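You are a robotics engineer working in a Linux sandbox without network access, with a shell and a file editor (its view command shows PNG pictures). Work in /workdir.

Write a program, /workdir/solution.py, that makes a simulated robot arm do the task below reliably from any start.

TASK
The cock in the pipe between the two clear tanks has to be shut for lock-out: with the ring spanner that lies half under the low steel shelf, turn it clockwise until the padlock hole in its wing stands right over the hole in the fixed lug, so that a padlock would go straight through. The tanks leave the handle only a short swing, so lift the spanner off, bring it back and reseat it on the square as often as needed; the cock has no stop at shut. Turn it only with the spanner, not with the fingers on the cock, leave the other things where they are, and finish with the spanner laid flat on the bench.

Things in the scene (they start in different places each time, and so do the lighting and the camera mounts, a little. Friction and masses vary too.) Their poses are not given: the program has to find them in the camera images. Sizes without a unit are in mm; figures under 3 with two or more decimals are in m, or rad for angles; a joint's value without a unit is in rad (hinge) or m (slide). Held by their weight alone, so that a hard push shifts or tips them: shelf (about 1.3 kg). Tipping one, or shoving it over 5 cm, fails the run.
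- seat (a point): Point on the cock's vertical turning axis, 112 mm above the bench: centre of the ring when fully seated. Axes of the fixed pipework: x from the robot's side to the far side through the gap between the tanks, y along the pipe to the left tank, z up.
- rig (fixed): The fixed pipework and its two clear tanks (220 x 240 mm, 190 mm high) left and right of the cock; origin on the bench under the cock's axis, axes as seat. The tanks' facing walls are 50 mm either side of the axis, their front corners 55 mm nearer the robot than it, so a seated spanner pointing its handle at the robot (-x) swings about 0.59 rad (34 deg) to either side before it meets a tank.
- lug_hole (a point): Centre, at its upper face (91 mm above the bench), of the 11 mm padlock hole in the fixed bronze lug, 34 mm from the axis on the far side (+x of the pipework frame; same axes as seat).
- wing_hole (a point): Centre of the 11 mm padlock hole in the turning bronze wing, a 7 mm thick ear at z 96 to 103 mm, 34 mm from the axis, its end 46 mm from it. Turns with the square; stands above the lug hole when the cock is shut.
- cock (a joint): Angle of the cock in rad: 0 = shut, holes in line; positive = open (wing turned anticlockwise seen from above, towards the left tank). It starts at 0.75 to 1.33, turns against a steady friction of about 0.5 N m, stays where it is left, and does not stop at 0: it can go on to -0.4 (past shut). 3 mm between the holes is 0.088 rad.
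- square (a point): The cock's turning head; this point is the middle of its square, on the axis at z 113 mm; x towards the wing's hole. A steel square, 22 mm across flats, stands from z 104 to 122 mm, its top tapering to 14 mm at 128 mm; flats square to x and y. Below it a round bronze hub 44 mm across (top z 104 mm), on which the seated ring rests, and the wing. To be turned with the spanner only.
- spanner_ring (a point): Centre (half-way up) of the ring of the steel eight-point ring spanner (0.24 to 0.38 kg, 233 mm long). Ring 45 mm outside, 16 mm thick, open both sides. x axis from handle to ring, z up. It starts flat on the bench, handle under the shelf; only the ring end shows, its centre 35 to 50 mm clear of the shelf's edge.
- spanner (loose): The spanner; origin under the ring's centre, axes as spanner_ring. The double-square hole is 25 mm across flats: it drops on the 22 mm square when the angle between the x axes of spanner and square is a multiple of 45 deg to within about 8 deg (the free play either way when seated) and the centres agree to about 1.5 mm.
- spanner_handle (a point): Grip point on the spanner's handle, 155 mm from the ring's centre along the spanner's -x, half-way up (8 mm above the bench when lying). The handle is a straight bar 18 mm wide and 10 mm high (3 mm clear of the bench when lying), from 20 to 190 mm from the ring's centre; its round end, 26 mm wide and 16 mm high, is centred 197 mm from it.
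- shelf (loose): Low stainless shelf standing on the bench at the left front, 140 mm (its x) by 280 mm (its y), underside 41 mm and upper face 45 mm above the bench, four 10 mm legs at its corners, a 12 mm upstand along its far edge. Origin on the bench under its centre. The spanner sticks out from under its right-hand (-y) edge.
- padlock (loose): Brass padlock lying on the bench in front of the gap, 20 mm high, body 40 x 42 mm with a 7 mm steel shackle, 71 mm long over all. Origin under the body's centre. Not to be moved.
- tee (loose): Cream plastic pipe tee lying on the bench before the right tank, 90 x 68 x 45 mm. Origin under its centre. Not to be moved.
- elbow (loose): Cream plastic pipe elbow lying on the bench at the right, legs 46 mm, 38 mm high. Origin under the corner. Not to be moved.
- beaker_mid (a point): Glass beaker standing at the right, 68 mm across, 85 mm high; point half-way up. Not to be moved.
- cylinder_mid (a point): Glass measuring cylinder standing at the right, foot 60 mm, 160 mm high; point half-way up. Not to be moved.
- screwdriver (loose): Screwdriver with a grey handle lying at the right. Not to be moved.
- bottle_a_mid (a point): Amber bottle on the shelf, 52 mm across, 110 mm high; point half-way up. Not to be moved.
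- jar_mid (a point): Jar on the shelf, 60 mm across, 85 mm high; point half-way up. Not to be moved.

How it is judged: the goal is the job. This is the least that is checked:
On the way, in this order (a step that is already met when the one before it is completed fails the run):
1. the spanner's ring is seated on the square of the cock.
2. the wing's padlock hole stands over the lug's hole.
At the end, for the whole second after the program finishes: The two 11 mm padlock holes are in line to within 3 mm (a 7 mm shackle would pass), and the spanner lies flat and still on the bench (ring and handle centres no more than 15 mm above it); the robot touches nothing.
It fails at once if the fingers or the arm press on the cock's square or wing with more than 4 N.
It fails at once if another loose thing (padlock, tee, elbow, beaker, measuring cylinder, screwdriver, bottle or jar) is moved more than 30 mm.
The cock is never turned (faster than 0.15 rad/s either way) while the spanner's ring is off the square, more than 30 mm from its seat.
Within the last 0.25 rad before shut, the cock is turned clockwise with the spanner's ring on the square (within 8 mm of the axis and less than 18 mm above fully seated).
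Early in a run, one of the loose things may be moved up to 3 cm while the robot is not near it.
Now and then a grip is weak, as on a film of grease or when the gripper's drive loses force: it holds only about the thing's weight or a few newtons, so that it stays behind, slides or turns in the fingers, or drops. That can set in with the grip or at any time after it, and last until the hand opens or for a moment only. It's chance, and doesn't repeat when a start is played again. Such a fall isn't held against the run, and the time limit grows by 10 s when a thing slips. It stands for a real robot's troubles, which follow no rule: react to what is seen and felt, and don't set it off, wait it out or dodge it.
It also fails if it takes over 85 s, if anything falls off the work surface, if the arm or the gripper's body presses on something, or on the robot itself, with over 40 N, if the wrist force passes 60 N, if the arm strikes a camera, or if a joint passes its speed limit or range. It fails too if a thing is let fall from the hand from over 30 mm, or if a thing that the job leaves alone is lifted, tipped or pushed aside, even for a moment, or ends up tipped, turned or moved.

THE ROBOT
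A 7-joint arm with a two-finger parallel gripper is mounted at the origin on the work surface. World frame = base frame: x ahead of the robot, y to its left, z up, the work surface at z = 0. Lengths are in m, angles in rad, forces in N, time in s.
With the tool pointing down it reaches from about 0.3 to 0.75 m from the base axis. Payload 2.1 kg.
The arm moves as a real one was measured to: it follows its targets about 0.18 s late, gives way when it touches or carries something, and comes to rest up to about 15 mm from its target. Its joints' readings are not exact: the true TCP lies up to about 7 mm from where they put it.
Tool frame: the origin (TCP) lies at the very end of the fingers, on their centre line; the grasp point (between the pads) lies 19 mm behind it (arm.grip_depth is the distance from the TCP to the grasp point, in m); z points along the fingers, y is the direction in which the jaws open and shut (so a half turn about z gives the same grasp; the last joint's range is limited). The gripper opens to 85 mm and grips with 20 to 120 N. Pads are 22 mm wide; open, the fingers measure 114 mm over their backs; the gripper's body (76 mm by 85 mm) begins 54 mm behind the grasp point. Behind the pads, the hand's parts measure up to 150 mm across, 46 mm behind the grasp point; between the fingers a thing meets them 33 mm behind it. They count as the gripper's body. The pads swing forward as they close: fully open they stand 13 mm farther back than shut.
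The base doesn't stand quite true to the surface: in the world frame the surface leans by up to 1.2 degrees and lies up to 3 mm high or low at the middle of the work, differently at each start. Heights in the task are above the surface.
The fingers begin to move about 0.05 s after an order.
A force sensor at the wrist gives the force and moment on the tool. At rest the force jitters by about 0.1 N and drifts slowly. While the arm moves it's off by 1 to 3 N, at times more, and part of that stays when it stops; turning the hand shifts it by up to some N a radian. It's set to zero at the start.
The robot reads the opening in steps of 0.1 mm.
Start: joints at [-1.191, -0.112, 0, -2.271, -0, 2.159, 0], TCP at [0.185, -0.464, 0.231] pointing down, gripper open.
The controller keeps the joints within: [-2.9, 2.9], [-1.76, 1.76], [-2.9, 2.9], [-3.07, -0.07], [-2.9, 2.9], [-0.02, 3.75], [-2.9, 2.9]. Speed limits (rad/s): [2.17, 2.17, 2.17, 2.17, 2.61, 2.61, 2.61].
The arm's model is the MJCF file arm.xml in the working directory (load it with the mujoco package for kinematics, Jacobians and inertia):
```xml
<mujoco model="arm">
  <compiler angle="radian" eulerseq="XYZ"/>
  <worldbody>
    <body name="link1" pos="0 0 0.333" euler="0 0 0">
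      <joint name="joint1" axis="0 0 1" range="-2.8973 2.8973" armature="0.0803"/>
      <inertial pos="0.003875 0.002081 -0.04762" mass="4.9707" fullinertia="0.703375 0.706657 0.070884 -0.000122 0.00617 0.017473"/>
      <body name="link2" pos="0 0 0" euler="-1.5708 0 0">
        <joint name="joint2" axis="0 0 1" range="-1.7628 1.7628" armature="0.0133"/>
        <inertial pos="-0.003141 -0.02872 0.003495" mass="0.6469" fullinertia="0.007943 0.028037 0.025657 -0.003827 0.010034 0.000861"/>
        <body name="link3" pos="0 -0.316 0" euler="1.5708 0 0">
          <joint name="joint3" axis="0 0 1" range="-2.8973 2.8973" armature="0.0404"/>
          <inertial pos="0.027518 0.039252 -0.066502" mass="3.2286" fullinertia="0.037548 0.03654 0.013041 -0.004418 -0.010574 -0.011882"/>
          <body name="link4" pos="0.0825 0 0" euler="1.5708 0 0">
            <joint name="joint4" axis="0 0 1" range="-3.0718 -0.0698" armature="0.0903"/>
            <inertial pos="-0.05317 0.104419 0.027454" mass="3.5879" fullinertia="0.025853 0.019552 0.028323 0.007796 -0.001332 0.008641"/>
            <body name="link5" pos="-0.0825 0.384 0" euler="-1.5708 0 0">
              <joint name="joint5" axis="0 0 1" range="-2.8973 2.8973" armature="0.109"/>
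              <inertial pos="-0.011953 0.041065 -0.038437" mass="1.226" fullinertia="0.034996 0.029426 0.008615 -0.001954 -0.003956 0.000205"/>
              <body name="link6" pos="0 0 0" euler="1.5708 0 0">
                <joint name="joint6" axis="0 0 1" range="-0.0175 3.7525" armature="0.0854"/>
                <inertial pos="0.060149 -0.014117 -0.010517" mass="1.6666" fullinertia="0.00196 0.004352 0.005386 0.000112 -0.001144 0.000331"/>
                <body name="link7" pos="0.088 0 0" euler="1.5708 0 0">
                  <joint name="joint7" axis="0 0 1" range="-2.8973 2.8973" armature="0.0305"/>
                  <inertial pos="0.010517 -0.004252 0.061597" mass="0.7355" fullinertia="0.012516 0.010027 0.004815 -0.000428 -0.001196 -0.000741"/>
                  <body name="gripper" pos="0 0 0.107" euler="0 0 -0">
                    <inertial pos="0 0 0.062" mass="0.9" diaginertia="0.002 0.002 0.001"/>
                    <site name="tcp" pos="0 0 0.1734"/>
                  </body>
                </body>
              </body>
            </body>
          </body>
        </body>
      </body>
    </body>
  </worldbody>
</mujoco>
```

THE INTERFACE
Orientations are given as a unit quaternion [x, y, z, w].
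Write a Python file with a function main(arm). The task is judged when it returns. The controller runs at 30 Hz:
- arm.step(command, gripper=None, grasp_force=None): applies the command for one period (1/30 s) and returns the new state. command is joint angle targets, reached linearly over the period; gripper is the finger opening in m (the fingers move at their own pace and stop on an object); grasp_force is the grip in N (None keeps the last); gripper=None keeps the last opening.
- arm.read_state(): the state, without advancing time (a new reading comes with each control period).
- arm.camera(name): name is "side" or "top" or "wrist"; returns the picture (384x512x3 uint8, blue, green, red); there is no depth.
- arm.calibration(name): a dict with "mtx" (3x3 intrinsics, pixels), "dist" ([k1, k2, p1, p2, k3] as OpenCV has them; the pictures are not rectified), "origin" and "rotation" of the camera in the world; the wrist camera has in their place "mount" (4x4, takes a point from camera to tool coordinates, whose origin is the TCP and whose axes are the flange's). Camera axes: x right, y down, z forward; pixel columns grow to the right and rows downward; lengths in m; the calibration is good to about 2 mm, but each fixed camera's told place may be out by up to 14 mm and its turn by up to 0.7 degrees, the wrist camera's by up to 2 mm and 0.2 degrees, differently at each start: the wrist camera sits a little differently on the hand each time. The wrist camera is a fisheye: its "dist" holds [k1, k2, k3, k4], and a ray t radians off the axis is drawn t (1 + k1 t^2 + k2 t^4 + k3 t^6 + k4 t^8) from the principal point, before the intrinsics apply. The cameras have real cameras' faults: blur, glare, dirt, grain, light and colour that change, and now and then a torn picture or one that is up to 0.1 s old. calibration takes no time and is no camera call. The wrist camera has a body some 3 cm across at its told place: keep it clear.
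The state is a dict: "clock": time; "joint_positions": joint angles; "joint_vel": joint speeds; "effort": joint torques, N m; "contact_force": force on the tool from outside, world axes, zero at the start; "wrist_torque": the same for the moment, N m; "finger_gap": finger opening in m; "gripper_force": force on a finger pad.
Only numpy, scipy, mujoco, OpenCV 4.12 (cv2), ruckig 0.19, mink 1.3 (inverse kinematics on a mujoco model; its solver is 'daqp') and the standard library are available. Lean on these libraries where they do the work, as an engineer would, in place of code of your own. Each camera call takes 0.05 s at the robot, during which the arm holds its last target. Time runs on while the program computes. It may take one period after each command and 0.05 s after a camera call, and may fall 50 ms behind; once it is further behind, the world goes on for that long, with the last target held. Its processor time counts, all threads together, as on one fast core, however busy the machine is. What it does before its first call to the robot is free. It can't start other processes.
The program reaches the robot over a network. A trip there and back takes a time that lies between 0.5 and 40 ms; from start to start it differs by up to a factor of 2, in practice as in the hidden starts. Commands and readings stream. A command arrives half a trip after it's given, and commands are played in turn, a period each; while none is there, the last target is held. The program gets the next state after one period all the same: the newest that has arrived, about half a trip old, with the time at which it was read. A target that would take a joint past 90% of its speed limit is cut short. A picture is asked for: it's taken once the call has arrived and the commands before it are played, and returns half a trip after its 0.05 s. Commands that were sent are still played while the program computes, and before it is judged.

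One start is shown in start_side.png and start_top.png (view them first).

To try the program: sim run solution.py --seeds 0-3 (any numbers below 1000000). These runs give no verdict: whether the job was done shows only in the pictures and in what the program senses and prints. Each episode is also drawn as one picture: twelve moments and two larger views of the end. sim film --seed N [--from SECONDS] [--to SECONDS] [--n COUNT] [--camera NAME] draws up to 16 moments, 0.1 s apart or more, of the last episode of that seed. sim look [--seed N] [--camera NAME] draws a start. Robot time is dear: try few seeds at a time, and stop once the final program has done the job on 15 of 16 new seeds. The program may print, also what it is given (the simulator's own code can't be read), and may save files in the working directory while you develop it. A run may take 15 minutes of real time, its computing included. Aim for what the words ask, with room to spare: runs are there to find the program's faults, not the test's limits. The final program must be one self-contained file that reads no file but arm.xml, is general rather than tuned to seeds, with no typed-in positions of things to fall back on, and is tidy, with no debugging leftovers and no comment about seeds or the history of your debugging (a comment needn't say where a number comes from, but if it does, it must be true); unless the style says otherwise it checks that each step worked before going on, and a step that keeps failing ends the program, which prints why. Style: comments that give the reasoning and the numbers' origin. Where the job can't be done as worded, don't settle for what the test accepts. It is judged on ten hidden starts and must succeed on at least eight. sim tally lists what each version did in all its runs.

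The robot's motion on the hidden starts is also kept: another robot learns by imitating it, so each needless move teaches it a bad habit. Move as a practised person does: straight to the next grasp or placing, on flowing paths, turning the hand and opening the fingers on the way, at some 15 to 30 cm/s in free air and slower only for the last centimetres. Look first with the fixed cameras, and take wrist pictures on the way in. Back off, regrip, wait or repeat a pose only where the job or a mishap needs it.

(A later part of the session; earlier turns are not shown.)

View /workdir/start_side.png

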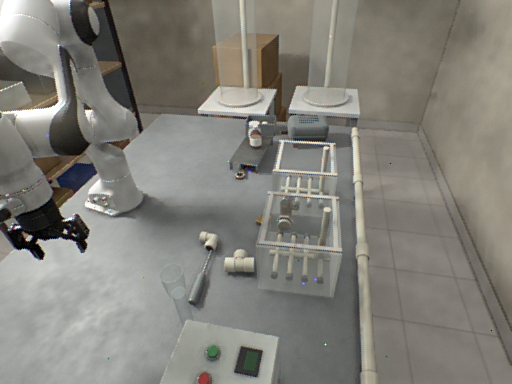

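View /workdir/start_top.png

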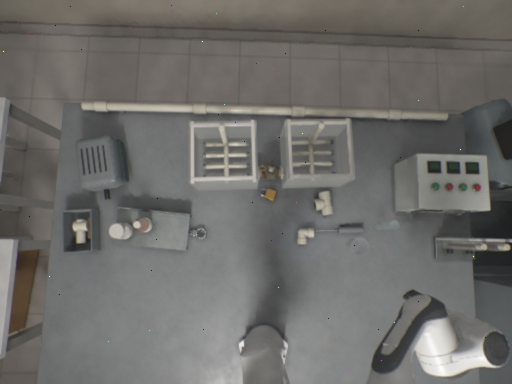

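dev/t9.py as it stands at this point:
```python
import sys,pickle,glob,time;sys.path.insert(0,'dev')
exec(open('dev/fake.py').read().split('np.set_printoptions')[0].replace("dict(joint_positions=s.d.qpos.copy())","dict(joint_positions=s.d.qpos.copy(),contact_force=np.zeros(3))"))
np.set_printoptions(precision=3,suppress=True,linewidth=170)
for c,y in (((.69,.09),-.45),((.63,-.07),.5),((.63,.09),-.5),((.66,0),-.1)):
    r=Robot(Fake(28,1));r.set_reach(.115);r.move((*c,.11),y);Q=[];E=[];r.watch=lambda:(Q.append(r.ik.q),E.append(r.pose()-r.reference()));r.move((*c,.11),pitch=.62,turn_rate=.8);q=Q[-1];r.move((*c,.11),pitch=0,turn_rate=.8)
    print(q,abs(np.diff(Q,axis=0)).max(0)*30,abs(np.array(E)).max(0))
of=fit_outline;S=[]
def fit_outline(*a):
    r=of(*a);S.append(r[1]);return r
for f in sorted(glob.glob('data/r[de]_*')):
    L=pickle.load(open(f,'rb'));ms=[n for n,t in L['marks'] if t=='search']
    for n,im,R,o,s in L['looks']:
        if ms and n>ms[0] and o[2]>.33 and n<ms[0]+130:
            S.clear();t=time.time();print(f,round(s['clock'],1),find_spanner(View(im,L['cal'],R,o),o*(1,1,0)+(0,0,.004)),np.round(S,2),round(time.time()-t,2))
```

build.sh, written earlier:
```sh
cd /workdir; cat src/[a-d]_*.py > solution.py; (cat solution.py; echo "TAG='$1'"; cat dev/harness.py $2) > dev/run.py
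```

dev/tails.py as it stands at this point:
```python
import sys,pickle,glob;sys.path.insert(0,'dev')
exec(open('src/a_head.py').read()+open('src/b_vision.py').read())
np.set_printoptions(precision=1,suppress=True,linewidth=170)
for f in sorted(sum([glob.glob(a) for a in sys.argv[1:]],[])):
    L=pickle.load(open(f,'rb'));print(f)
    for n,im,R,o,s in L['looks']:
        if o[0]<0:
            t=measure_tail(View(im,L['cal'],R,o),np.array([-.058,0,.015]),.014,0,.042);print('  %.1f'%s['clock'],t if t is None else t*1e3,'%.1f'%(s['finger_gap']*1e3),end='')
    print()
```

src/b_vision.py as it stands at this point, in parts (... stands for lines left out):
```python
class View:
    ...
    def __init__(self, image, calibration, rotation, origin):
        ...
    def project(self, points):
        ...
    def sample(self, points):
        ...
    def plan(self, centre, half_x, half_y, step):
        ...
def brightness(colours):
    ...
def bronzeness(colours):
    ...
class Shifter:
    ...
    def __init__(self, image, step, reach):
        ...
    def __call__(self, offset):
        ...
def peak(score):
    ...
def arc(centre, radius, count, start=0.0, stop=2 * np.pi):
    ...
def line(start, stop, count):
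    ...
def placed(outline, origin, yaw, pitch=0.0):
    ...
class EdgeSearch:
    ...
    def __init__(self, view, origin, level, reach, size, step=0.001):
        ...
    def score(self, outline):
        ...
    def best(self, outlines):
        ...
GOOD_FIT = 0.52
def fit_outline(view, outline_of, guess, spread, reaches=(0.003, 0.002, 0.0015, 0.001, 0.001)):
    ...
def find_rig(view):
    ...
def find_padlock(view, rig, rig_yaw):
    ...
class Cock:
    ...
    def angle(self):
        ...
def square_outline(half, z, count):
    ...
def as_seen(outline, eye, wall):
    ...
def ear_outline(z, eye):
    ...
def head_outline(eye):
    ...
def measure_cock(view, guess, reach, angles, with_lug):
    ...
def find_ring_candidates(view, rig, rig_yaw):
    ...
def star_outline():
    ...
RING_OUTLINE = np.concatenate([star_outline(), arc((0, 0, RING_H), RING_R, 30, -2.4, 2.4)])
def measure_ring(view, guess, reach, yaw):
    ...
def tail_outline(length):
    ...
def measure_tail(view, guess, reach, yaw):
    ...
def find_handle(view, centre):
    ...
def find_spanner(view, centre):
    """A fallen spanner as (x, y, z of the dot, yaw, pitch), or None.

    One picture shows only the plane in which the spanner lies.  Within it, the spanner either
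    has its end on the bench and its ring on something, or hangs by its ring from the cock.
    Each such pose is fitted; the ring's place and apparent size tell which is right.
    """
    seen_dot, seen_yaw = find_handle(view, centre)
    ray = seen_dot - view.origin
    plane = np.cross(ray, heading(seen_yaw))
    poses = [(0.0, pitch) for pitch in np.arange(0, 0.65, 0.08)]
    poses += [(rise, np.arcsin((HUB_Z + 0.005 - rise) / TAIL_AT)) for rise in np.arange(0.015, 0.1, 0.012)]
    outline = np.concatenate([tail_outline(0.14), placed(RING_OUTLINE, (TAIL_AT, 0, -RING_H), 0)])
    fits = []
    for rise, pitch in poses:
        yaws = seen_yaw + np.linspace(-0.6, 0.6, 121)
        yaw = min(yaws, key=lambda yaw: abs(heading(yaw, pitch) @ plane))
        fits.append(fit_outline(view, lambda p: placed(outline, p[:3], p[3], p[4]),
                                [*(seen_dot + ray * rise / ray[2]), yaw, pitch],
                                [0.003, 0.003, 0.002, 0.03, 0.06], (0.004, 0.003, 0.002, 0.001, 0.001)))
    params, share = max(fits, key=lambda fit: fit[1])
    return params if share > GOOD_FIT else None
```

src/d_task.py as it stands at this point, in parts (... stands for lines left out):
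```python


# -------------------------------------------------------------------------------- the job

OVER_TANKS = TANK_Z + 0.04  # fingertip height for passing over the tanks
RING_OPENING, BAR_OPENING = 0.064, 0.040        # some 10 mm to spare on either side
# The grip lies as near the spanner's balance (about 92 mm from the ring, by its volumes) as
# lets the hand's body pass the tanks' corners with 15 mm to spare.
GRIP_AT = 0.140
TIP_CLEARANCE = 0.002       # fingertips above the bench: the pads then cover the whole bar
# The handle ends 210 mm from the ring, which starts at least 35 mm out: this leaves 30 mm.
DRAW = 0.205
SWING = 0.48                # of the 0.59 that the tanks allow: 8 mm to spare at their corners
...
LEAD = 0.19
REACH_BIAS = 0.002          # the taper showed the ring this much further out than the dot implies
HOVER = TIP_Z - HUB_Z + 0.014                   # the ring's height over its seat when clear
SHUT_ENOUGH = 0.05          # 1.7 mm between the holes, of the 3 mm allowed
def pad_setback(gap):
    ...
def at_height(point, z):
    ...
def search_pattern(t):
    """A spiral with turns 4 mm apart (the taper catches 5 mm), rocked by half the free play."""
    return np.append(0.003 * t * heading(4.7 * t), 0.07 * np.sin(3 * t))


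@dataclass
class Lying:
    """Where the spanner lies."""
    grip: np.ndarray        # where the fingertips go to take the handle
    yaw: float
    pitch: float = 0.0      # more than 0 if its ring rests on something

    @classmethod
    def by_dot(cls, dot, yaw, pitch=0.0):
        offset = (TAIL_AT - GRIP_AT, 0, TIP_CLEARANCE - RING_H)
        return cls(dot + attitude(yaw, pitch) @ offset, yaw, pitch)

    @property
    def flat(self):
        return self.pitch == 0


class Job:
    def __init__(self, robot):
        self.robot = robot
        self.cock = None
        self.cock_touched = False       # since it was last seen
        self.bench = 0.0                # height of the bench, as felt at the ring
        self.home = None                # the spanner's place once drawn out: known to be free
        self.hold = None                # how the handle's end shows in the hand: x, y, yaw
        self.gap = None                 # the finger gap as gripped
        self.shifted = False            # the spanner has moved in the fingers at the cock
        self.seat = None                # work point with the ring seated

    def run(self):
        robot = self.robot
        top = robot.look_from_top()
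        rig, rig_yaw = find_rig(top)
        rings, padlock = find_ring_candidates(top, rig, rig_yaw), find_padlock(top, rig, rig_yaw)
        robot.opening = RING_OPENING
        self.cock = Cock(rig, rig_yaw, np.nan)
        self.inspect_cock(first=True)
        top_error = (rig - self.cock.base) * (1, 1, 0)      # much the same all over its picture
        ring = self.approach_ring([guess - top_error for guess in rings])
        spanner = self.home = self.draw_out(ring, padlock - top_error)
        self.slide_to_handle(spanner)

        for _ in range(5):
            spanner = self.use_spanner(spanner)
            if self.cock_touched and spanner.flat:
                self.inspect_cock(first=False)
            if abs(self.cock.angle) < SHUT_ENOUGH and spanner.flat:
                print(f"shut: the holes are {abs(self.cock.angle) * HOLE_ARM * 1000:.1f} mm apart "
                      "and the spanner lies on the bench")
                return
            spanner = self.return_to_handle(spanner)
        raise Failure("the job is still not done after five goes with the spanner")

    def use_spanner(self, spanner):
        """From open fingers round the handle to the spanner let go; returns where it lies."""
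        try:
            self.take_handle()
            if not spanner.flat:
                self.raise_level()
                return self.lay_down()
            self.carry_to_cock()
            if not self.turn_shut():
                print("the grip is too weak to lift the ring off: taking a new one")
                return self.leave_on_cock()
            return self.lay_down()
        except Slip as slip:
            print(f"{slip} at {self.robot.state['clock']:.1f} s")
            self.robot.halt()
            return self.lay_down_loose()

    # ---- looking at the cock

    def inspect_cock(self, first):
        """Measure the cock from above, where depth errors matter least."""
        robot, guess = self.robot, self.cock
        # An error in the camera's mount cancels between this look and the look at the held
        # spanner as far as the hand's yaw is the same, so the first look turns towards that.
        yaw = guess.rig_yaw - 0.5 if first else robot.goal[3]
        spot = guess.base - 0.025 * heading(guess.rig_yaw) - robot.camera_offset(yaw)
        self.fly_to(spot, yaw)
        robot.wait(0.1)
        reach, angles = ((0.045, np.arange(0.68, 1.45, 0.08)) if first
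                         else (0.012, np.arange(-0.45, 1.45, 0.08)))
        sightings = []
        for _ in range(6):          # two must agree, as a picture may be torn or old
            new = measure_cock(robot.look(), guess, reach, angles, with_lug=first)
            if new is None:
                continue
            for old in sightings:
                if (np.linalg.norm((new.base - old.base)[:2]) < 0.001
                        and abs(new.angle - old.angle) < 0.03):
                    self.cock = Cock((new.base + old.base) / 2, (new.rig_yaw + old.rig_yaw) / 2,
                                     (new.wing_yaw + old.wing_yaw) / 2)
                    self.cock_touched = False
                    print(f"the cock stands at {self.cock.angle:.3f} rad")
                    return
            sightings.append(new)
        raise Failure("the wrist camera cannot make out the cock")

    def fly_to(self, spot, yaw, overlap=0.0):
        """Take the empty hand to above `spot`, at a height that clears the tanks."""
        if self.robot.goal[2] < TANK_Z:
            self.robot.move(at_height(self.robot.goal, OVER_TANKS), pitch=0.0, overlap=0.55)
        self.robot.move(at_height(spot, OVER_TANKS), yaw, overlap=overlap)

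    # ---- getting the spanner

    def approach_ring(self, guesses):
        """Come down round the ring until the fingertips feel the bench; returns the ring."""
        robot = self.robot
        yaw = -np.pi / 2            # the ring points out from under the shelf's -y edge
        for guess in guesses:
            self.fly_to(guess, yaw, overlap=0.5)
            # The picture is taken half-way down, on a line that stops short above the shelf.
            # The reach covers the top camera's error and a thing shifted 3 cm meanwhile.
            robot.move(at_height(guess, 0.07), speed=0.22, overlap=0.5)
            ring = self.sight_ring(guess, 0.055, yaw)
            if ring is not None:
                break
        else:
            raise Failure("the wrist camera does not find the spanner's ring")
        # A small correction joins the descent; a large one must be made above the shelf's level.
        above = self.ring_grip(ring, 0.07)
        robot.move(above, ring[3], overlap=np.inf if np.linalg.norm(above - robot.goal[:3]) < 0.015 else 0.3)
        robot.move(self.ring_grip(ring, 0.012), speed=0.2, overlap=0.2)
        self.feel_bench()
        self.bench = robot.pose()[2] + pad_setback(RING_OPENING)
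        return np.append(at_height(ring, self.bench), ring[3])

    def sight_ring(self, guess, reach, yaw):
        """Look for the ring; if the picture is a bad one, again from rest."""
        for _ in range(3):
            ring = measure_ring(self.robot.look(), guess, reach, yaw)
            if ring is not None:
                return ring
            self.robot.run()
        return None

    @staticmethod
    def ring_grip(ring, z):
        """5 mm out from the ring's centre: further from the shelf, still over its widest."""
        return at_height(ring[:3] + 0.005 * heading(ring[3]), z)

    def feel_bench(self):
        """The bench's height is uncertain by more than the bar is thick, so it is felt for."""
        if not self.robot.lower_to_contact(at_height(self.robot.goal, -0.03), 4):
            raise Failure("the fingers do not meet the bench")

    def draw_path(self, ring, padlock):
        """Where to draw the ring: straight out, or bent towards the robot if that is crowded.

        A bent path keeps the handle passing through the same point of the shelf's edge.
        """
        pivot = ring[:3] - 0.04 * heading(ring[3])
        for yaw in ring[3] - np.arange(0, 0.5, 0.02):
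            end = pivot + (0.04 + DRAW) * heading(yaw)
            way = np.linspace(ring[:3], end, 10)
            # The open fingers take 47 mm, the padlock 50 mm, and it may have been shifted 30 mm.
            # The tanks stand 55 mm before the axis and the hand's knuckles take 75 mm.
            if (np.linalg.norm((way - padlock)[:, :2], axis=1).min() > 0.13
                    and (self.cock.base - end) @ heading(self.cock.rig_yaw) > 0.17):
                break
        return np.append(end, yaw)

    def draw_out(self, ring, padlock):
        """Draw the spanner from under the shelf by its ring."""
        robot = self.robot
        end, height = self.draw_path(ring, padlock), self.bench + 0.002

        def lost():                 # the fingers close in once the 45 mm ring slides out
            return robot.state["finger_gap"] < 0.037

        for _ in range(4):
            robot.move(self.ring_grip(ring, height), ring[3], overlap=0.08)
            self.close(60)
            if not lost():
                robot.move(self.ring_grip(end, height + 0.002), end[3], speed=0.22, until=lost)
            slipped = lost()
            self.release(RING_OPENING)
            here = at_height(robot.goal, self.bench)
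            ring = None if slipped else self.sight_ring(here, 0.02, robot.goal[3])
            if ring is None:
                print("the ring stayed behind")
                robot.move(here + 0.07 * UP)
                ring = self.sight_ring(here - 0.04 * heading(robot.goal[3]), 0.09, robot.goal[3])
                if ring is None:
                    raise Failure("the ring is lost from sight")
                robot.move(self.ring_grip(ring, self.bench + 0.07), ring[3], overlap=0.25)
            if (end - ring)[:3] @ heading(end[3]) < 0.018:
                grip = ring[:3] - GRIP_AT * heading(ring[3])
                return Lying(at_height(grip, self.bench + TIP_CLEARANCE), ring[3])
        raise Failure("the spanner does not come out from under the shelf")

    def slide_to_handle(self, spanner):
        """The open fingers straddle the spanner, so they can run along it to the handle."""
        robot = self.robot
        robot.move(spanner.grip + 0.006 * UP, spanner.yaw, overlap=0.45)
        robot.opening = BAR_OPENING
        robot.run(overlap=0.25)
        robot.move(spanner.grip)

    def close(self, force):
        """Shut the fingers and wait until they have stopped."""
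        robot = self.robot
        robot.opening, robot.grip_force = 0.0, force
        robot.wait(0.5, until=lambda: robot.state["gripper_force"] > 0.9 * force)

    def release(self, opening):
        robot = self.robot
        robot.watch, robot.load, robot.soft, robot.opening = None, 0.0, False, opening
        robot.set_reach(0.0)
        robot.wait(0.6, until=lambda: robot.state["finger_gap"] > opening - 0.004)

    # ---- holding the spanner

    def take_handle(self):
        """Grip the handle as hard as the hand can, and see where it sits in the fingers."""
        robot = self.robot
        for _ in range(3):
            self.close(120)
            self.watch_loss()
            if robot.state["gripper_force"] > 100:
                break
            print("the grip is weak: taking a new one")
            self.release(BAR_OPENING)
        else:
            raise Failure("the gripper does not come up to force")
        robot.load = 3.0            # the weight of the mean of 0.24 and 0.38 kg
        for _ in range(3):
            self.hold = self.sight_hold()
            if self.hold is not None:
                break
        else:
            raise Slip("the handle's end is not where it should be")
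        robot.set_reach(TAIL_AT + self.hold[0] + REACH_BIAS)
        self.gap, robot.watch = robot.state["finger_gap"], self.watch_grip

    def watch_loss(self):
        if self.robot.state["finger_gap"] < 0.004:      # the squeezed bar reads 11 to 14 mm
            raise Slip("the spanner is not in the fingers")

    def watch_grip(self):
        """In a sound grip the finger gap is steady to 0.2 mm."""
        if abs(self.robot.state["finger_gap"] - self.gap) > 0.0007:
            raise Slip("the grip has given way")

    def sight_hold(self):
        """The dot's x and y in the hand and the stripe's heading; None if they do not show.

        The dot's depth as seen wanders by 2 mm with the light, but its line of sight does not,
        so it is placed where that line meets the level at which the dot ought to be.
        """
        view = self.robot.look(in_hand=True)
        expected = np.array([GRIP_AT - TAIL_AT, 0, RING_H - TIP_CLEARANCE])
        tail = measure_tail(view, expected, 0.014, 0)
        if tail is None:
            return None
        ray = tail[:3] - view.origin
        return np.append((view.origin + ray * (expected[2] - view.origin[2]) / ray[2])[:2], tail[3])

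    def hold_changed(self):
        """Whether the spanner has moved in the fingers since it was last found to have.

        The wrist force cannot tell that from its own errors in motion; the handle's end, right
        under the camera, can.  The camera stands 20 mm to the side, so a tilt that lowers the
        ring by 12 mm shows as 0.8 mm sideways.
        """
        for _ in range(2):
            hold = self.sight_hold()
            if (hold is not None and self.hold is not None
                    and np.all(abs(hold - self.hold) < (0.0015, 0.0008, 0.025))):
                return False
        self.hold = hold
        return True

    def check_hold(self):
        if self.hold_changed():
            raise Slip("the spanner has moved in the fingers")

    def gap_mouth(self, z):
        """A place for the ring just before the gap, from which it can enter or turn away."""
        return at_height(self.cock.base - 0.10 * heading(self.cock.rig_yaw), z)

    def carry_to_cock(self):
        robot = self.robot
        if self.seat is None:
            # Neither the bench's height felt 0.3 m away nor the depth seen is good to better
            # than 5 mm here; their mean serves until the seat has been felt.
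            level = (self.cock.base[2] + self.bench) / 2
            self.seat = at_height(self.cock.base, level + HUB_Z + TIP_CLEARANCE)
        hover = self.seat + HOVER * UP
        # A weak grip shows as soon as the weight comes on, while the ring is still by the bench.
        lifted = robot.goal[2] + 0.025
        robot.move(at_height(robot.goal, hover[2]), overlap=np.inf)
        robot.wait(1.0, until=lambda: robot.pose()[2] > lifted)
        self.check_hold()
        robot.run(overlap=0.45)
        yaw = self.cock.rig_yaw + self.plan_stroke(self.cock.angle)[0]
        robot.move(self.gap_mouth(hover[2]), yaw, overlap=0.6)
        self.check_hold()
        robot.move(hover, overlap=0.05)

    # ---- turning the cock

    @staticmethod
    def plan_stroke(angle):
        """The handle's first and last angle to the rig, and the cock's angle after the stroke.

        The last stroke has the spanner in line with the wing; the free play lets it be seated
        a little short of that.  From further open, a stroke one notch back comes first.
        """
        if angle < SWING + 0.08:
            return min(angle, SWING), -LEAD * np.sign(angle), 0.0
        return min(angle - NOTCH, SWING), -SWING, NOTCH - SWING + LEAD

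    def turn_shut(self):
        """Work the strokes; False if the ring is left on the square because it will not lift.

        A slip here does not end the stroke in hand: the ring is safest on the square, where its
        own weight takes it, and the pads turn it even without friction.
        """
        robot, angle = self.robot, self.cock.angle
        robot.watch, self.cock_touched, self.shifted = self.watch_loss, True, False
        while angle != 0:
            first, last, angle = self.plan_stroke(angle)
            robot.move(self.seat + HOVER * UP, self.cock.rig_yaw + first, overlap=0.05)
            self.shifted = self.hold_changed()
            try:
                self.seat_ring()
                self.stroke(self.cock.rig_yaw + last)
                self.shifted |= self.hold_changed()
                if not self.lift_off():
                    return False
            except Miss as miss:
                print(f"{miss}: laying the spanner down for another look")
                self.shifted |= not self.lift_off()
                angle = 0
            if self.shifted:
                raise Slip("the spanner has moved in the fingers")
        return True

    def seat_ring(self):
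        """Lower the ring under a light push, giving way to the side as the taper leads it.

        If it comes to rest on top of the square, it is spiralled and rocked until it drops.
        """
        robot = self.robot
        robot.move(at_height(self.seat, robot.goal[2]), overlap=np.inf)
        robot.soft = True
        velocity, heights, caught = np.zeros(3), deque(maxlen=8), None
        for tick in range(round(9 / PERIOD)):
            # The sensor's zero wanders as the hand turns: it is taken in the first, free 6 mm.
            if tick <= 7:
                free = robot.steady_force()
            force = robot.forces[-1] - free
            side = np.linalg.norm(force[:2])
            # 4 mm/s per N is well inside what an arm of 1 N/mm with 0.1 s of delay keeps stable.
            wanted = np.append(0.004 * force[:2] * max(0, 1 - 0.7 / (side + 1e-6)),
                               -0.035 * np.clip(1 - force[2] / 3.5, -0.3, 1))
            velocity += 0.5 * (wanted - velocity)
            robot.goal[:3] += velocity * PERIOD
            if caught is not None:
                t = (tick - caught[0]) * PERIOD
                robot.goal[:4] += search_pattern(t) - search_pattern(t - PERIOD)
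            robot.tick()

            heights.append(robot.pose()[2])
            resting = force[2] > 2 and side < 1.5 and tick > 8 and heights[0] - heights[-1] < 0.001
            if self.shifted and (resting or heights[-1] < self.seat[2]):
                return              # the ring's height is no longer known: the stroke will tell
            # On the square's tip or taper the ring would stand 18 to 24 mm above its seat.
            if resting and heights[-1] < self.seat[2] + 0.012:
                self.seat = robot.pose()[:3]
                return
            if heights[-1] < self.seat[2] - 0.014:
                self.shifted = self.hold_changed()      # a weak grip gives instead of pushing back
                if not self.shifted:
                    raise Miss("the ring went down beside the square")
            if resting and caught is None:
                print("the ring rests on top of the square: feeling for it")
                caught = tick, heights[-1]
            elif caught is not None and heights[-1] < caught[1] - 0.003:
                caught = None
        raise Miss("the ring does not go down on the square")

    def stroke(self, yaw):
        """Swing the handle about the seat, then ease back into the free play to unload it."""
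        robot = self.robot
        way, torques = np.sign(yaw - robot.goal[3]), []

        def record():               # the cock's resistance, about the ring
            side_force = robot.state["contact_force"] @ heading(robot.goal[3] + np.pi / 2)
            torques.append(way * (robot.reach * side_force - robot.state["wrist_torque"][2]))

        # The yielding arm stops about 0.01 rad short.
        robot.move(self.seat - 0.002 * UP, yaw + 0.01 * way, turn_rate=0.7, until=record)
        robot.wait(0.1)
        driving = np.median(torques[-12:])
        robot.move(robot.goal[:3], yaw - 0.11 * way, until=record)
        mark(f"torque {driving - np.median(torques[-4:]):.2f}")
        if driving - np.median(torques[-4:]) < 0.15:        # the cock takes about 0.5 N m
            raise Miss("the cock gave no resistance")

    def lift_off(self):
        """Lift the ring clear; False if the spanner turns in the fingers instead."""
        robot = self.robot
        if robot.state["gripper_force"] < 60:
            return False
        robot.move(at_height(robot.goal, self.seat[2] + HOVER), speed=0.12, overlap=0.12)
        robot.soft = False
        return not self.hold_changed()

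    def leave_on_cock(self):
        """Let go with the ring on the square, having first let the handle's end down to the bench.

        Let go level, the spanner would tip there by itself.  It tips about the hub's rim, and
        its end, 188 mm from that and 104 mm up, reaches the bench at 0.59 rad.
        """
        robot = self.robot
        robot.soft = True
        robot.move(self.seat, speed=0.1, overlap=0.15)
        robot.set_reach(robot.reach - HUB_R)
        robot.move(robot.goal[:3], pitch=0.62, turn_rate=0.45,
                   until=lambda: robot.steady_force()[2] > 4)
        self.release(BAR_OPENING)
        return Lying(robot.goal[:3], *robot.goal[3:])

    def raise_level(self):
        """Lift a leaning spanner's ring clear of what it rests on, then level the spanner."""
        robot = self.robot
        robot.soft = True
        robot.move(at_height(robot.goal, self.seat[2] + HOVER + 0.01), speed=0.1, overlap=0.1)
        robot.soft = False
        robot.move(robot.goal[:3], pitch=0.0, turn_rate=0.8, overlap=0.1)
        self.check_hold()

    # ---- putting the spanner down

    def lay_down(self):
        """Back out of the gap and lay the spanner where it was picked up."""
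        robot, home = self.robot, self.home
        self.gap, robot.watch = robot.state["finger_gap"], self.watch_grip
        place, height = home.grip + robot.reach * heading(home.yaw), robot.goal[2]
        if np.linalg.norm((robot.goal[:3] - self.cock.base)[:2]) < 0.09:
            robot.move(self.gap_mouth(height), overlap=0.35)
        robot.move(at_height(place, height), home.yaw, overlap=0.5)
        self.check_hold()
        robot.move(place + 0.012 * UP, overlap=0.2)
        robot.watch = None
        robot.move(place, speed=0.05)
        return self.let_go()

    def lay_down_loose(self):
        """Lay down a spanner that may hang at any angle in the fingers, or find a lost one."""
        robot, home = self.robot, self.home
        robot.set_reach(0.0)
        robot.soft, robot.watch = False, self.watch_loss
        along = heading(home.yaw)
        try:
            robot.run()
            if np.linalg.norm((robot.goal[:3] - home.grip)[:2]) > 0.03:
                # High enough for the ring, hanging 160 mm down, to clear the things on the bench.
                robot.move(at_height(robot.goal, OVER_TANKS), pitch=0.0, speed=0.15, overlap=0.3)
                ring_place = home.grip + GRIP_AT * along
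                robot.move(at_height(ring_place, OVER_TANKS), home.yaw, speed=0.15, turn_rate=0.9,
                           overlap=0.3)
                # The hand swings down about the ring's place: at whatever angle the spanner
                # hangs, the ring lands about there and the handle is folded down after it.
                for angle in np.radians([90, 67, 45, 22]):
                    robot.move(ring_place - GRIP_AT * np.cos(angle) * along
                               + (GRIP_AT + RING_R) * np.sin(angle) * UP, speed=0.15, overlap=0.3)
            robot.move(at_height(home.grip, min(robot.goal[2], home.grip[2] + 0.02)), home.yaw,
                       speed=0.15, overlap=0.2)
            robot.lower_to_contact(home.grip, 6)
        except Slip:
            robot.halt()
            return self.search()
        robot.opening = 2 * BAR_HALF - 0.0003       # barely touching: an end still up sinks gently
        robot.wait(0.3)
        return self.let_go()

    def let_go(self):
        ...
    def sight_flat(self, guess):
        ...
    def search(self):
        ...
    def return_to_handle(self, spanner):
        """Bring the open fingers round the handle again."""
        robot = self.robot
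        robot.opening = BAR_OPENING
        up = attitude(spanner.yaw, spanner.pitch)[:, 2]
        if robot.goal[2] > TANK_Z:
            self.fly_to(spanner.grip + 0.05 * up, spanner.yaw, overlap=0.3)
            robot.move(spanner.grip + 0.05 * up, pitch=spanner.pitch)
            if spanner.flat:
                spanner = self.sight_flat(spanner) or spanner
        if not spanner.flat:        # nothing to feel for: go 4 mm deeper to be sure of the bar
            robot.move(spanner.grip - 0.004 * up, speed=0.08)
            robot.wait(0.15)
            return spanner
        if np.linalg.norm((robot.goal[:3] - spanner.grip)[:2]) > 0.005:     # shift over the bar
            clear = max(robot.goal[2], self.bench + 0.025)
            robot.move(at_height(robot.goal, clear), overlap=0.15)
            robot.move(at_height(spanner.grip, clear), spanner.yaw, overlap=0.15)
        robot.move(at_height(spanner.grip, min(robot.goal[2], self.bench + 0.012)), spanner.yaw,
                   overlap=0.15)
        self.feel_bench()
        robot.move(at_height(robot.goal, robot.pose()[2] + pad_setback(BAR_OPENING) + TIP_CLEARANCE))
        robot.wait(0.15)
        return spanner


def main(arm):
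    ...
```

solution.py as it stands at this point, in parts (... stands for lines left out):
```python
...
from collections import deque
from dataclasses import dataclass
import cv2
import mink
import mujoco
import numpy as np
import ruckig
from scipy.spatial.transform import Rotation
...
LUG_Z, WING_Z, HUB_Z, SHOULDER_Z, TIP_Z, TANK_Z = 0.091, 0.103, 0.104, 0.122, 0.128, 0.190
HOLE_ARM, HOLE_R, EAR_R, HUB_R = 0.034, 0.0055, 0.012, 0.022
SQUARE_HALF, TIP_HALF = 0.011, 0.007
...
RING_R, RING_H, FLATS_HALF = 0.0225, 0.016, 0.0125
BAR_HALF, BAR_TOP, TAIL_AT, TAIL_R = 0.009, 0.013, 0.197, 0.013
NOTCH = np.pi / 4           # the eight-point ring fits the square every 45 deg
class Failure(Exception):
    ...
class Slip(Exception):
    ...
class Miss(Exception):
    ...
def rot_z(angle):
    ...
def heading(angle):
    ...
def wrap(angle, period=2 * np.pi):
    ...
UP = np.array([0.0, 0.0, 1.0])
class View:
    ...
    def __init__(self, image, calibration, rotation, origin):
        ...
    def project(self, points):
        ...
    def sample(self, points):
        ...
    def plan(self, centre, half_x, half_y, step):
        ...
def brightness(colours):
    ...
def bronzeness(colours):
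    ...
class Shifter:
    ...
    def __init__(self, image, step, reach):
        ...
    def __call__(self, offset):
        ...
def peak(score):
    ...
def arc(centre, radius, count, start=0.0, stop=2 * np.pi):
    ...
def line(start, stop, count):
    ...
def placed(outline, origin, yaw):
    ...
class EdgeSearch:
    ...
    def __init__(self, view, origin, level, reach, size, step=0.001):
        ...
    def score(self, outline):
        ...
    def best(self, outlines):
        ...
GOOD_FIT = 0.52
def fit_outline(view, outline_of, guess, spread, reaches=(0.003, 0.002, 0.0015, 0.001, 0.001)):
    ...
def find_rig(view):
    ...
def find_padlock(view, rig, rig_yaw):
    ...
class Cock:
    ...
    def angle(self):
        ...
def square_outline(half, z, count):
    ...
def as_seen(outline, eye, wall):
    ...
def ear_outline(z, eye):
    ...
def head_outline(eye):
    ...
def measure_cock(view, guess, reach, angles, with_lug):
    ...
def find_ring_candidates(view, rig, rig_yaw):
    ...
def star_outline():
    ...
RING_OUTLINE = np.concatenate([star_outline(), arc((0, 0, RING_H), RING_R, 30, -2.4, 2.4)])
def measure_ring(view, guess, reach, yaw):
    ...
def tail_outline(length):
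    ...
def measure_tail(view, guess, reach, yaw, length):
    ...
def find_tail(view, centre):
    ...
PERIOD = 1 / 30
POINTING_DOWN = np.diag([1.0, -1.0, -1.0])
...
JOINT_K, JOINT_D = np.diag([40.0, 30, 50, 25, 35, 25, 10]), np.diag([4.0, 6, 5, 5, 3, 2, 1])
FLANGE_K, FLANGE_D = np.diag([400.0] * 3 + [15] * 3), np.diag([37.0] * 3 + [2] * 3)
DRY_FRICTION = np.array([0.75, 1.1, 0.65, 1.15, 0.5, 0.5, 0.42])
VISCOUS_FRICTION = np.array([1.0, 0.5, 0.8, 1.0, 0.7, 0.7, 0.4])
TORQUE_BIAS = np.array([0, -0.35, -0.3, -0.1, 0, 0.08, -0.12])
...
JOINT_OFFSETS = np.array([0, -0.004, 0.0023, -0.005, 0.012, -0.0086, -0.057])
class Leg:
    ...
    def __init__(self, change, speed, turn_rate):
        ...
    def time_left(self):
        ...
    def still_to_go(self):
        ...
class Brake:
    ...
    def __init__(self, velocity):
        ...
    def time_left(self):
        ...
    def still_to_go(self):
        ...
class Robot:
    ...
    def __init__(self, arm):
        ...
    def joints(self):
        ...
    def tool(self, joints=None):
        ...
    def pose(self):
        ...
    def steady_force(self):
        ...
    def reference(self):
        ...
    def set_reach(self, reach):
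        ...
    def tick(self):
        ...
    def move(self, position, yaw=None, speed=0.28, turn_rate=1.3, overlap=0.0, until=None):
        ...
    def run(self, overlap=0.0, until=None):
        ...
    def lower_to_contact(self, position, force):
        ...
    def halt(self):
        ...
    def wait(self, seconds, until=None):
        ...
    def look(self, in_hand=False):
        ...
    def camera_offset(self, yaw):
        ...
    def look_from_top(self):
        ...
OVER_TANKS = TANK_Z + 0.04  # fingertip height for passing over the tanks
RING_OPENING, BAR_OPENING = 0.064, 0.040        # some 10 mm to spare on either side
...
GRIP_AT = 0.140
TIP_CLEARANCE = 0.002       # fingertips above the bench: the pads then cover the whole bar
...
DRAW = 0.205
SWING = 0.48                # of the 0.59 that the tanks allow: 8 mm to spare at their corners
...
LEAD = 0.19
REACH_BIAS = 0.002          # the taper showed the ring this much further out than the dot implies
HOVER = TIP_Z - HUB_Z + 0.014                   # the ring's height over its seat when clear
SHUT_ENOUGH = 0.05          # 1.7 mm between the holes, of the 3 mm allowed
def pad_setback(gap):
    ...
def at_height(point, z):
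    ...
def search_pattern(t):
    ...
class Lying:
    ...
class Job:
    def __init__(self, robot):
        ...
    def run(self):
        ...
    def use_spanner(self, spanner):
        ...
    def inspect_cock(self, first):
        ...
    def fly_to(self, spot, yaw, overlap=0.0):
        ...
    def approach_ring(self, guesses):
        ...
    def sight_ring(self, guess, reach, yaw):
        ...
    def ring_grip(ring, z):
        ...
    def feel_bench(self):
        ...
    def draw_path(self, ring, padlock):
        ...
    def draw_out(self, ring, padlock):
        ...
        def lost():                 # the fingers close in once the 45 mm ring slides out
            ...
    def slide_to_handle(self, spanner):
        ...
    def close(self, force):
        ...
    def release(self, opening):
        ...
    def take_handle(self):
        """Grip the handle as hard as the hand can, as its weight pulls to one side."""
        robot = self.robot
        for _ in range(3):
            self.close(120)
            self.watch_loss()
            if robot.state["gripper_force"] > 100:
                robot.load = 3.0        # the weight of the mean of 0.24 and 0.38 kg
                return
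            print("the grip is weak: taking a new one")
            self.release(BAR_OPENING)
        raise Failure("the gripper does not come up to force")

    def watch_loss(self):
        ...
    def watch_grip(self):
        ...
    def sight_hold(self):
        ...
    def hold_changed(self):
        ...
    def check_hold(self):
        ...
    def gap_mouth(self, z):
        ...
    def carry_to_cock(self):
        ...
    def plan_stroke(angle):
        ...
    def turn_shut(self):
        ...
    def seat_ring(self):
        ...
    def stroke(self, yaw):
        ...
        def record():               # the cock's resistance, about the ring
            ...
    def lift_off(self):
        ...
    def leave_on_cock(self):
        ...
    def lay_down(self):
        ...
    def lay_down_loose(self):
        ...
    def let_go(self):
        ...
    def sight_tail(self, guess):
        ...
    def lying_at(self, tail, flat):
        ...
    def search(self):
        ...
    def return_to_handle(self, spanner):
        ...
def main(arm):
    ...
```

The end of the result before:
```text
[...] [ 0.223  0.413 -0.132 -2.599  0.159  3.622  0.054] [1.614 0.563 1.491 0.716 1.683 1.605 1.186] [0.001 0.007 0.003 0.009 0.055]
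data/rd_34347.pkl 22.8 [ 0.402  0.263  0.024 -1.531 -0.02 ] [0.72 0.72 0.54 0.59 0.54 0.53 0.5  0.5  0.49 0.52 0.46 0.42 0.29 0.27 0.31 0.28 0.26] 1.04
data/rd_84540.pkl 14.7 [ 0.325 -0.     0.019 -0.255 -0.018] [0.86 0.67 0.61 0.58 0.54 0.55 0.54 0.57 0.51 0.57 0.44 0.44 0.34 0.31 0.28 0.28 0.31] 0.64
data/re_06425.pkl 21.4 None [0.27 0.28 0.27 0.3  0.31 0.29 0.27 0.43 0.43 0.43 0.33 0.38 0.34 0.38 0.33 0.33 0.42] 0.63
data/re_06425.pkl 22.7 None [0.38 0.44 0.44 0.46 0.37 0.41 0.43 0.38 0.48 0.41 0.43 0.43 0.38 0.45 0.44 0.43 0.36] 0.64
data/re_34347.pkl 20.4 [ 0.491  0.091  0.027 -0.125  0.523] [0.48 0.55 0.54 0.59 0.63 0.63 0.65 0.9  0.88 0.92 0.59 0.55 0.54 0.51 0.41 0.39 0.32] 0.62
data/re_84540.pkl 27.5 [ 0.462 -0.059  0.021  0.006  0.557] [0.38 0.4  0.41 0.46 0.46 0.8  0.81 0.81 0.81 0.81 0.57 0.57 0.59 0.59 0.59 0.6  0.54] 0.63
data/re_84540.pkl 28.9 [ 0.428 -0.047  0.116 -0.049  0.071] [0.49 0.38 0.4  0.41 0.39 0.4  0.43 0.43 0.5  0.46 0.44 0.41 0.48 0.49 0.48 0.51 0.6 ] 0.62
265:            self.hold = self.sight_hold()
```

```bash
cd /workdir; cat > dev/ed.py <<'E'
def edit(path):
    global s,P
    P=path;s=open(path).read()
def save():open(P,'w').write(s)
def between(a,b,new):
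    global s
    i=s.index(a);j=s.index(b,i) if b else len(s);s=s[:i]+new+s[j:]
def rep(a,b):
    global s
    assert a in s,a
    s=s.replace(a,b)
E
python - <<'E'
exec(open('dev/ed.py').read())
edit('src/b_vision.py');rep('''key=lambda fit: fit[1])
    return params if share > GOOD_FIT else None''','''key=lambda fit: fit[1])
    return params if share > 0.65 else None     # the handle alone, without the ring, gives 0.6''');save()
edit('src/d_task.py')
between("    @classmethod\n    def by_dot","class Job",'''    @classmethod
    def by_dot(cls, dot, yaw, pitch=0.0):
        bar = dot + attitude(yaw, pitch) @ (TAIL_AT - GRIP_AT, 0, -RING_H / 2)
        # Off the bench the fingers can reach past the bar, which covers the error in its height.
        return cls(bar - (0.012 if pitch else RING_H / 2 - TIP_CLEARANCE) * UP, yaw, pitch)

    @property
    def flat(self):
        return self.pitch == 0

    @property
    def hand_pitch(self):
        """Leaning back keeps the hand off the tanks; much more would line up joints 5 and 7."""
        return min(self.pitch, 0.2)


''')
rep('''                self.raise_level()
                return self.lay_down()
''','''                return self.lay_down_loose(tilt=spanner.pitch - spanner.hand_pitch)
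            self.note_hold()
''')
rep('"""Grip the handle as hard as the hand can, and see where it sits in the fingers."""','"""Grip the handle as hard as the hand can, as its weight pulls to one side."""')
rep('''0.24 and 0.38 kg
''','''0.24 and 0.38 kg

    def note_hold(self):
        """See where the handle sits in the fingers, which tells how far ahead the ring is."""
        robot = self.robot
''')
between("    def leave_on_cock","    # ---- putting",'''    def leave_on_cock(self):
        """Let go with the ring on the square, having first let the handle's end down to the bench.

        Let go level, the spanner would tip there by itself.  It tips about the hub's rim, and
        its end, 188 mm from that and 104 mm up, reaches the bench at 0.58 rad.
        """
        robot, yaw = self.robot, self.robot.goal[3]
        robot.soft = True
        robot.move(self.seat, speed=0.1, overlap=0.15)
        robot.set_reach(0.0)
        robot.watch, robot.opening = None, LOOSE_OPENING
        rim = self.seat - TIP_CLEARANCE * UP - HUB_R * heading(yaw)

        def pushed():
            return robot.steady_force()[2] > 7

        for pitch in (0.2, 0.4, 0.58):
            spanner = Lying.by_dot(rim + attitude(yaw, pitch) @ (HUB_R - TAIL_AT, 0, RING_H), yaw, pitch)
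            if not pushed():
                robot.move(spanner.grip, pitch=spanner.hand_pitch, speed=0.07, overlap=0.2, until=pushed)
        robot.run(until=pushed)
        self.release(BAR_OPENING)
        return spanner

''')
rep("        if np.linalg.norm((robot.goal[:3] - self.cock.base)[:2]) < 0.09:\n            robot.move(self.gap_mouth(height), overlap=0.35)\n","        robot.move(self.gap_mouth(height), overlap=0.35)\n")
rep('''    def lay_down_loose(self):
        """Lay down a spanner that may hang at any angle in the fingers, or find a lost one."""''','''    def lay_down_loose(self, tilt=0.0):
        """Lay down a spanner that may hang at any angle in the fingers, or find a lost one.

        `tilt` is how far its ring is known to point up in the hand.
        """''')
rep("> 0.03:\n                # High","> 0.03 or tilt:\n                # High")
rep("home.yaw, speed=0.15, turn_rate=0.9,\n                           overlap=0.3)","home.yaw, -tilt, speed=0.2,\n                           turn_rate=0.9, overlap=0.3)")
rep("robot.opening = 2 * BAR_HALF - 0.0003       # barely touching: an end still up sinks gently","robot.opening = LOOSE_OPENING       # an end that is still up sinks gently")
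rep("# The grip lies as near","LOOSE_OPENING = 2 * BAR_HALF - 0.0002           # a few N on the bar: it can pivot and slide\n# The grip lies as near")
between("        up = attitude(spanner.yaw, spanner.pitch)","        robot.move(at_height(spanner.grip, min(",'''        if robot.goal[2] > TANK_Z:
            above = spanner.grip + 0.05 * attitude(spanner.yaw, spanner.hand_pitch)[:, 2]
            self.fly_to(above, spanner.yaw, overlap=0.3)
            robot.move(above, pitch=spanner.hand_pitch)
            if spanner.flat:
                spanner = self.sight_flat(spanner) or spanner
        if not spanner.flat:
            robot.move(spanner.grip, pitch=spanner.hand_pitch, speed=0.08,
                       until=lambda: robot.steady_force()[2] > 5)
            robot.wait(0.15)
            return spanner
        if np.linalg.norm((robot.goal[:3] - spanner.grip)[:2]) > 0.005 or abs(robot.goal[4]) > 0.01:
            clear = max(robot.goal[2], self.bench + 0.025)      # shift over the bar, not against it
            robot.move(at_height(robot.goal, clear), overlap=0.15)
            robot.move(at_height(spanner.grip, clear), spanner.yaw, 0.0, overlap=0.15)
''')
save()
E
sed -i 's/pitch=.62/pitch=.2/; s/(\*c,.11)/(*c,.06)/g; /^of=fit_outline/,$d' dev/t9.py; python dev/t9.py
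cat > dev/spec.py <<'E'
SPECS={6425:('stroke',1,.5,.0179,99),34347:('lift_off',1,0,.06,.3),84540:('lift_off',2,.3,.0179,99)}
E
sh dev/build.sh f "dev/spec.py dev/inject.py"; sim run dev/run.py --seeds 0,1,3
```

```text
[ 0.423  0.434 -0.165 -2.167 -0.164  2.741  0.875] [0.555 0.052 0.504 0.42  0.482 0.806 0.556] [0.001 0.001 0.002 0.003 0.039]
[-0.463  0.315  0.206 -2.37   0.237  2.814 -0.991] [0.699 0.09  0.652 0.36  0.707 0.765 0.761] [0.001 0.001 0.001 0.002 0.04 ]
[ 0.5    0.326 -0.205 -2.349 -0.237  2.798  1.027] [0.697 0.089 0.643 0.35  0.702 0.739 0.762] [0.001 0.001 0.001 0.003 0.039]
[ 0.075  0.302 -0.051 -2.414 -0.046  2.913  0.172] [0.177 0.06  0.175 0.5   0.143 1.052 0.155] [0.001 0.001 0.002 0.002 0.039]
seed 0: ran (49.8 s, 0.05 s of it while the program computed)
  peaks (forces smoothed over 0.04 s; joint_speed as a share of its limit): {'wrist_N': 11.24, 'joint_speed': 0.72}
  printed:
    data/rf_06425.pkl
    the cock stands at 1.214 rad
    inject ('stroke', 1, 0.5, 0.0179, 99) at 15.8
    the grip is too weak to lift the ring off: taking a new one
    the cock stands at 0.512 rad
    the cock stands at -0.022 rad
    shut: the holes are 0.7 mm apart and the spanner lies on the bench
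    5:0.80 5:0.80 4:0.60 ring-top [-3.0, -8.3] ring [460.4, 248.3, 7.6, -1502.4] cock [671.4, -53.4, 2.2, -94.7] bend 0.00 4:0.65 hold [-60.4, 1.5, 7.0] seat [1.2, 1.1, 3.6] torque 0.48 h[-0.4, 0.5, -17.8] 5:0.77 5:0.74 4:0.93 h[2.8, 0.0, -7.0] hold [-57.6, 1.6, -0.0] seat [1.8, 2.7, 0.5] torque 0.58 5:0.79 5:0.78
seed 1: ran (53.03 s, 0.3 s of it while the program computed)
  peaks (forces smoothed over 0.04 s; joint_speed as a share of its limit): {'wrist_N': 11.28, 'joint_speed': 0.81}
  printed:
    data/rf_34347.pkl
    the cock stands at 0.924 rad
    inject ('lift_off', 1, 0, 0.06, 0.3) at 17.5
    the grip is too weak to lift the ring off: taking a new one
    the spanner is not in the fingers at 18.3 s
    the cock stands at 0.497 rad
    the cock stands at 0.003 rad
    shut: the holes are 0.1 mm apart and the spanner lies on the bench
    5:0.61 5:0.66 4:0.88 ring-top [-3.6, 0.7] ring [423.3, 260.3, 4.6, -1581.8] cock [664.9, 69.7, -1.4, 95.4] bend 0.00 4:0.86 hold [-61.0, -0.4, -1.6] seat [1.4, 1.1, 2.7] torque 0.49 4:0.75 h[-9.1, -5.6, 84.1] 4:0.53 h- 5:0.47 5:0.48 5:0.56 5:0.59 5:0.54 5:0.63 5:0.82 5:0.83 5:0.83 5:0.84 5:0.50 5:0.52 5:0.46 5:0.46 5:0.44 5:0.40 5:0.44 5:0.66 5:0.65 hold [-57.4, -0.6, -2.9] seat [3.7, 1.6, -0.2] torque 0.47 5:0.69 5:0.67
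seed 3: ran (37.79 s, 0.05 s of it while the program computed)
  peaks (forces smoothed over 0.04 s; joint_speed as a share of its limit): {'wrist_N': 12.13, 'joint_speed': 0.84}
  printed:
    data/rf_84540.pkl
    the cock stands at 0.797 rad
    inject ('lift_off', 2, 0.3, 0.0179, 99) at 23.3
    the grip is too weak to lift the ring off: taking a new one
    the cock stands at 0.002 rad
    shut: the holes are 0.1 mm apart and the spanner lies on the bench
    5:0.79 5:0.80 4:0.86 ring-top [0.3, -4.7] ring [433.0, 237.3, -0.3, -1543.5] cock [634.7, -58.0, 1.6, 10.9] bend 0.00 4:0.82 hold [-60.7, 1.0, 1.6] seat [0.8, 0.4, 1.3] torque 0.57 seat [0.6, -0.1, 0.8] torque 0.55 h[4.2, -1.9, 37.3] h[4.8, -2.3, 44.1] 5:0.73 5:0.73
seed 0 drawn, picture: /workdir/pics/film_37_0.png
seed 1 drawn, picture: /workdir/pics/film_37_1.png
seed 3 drawn, picture: /workdir/pics/film_37_3.png
3 run
```

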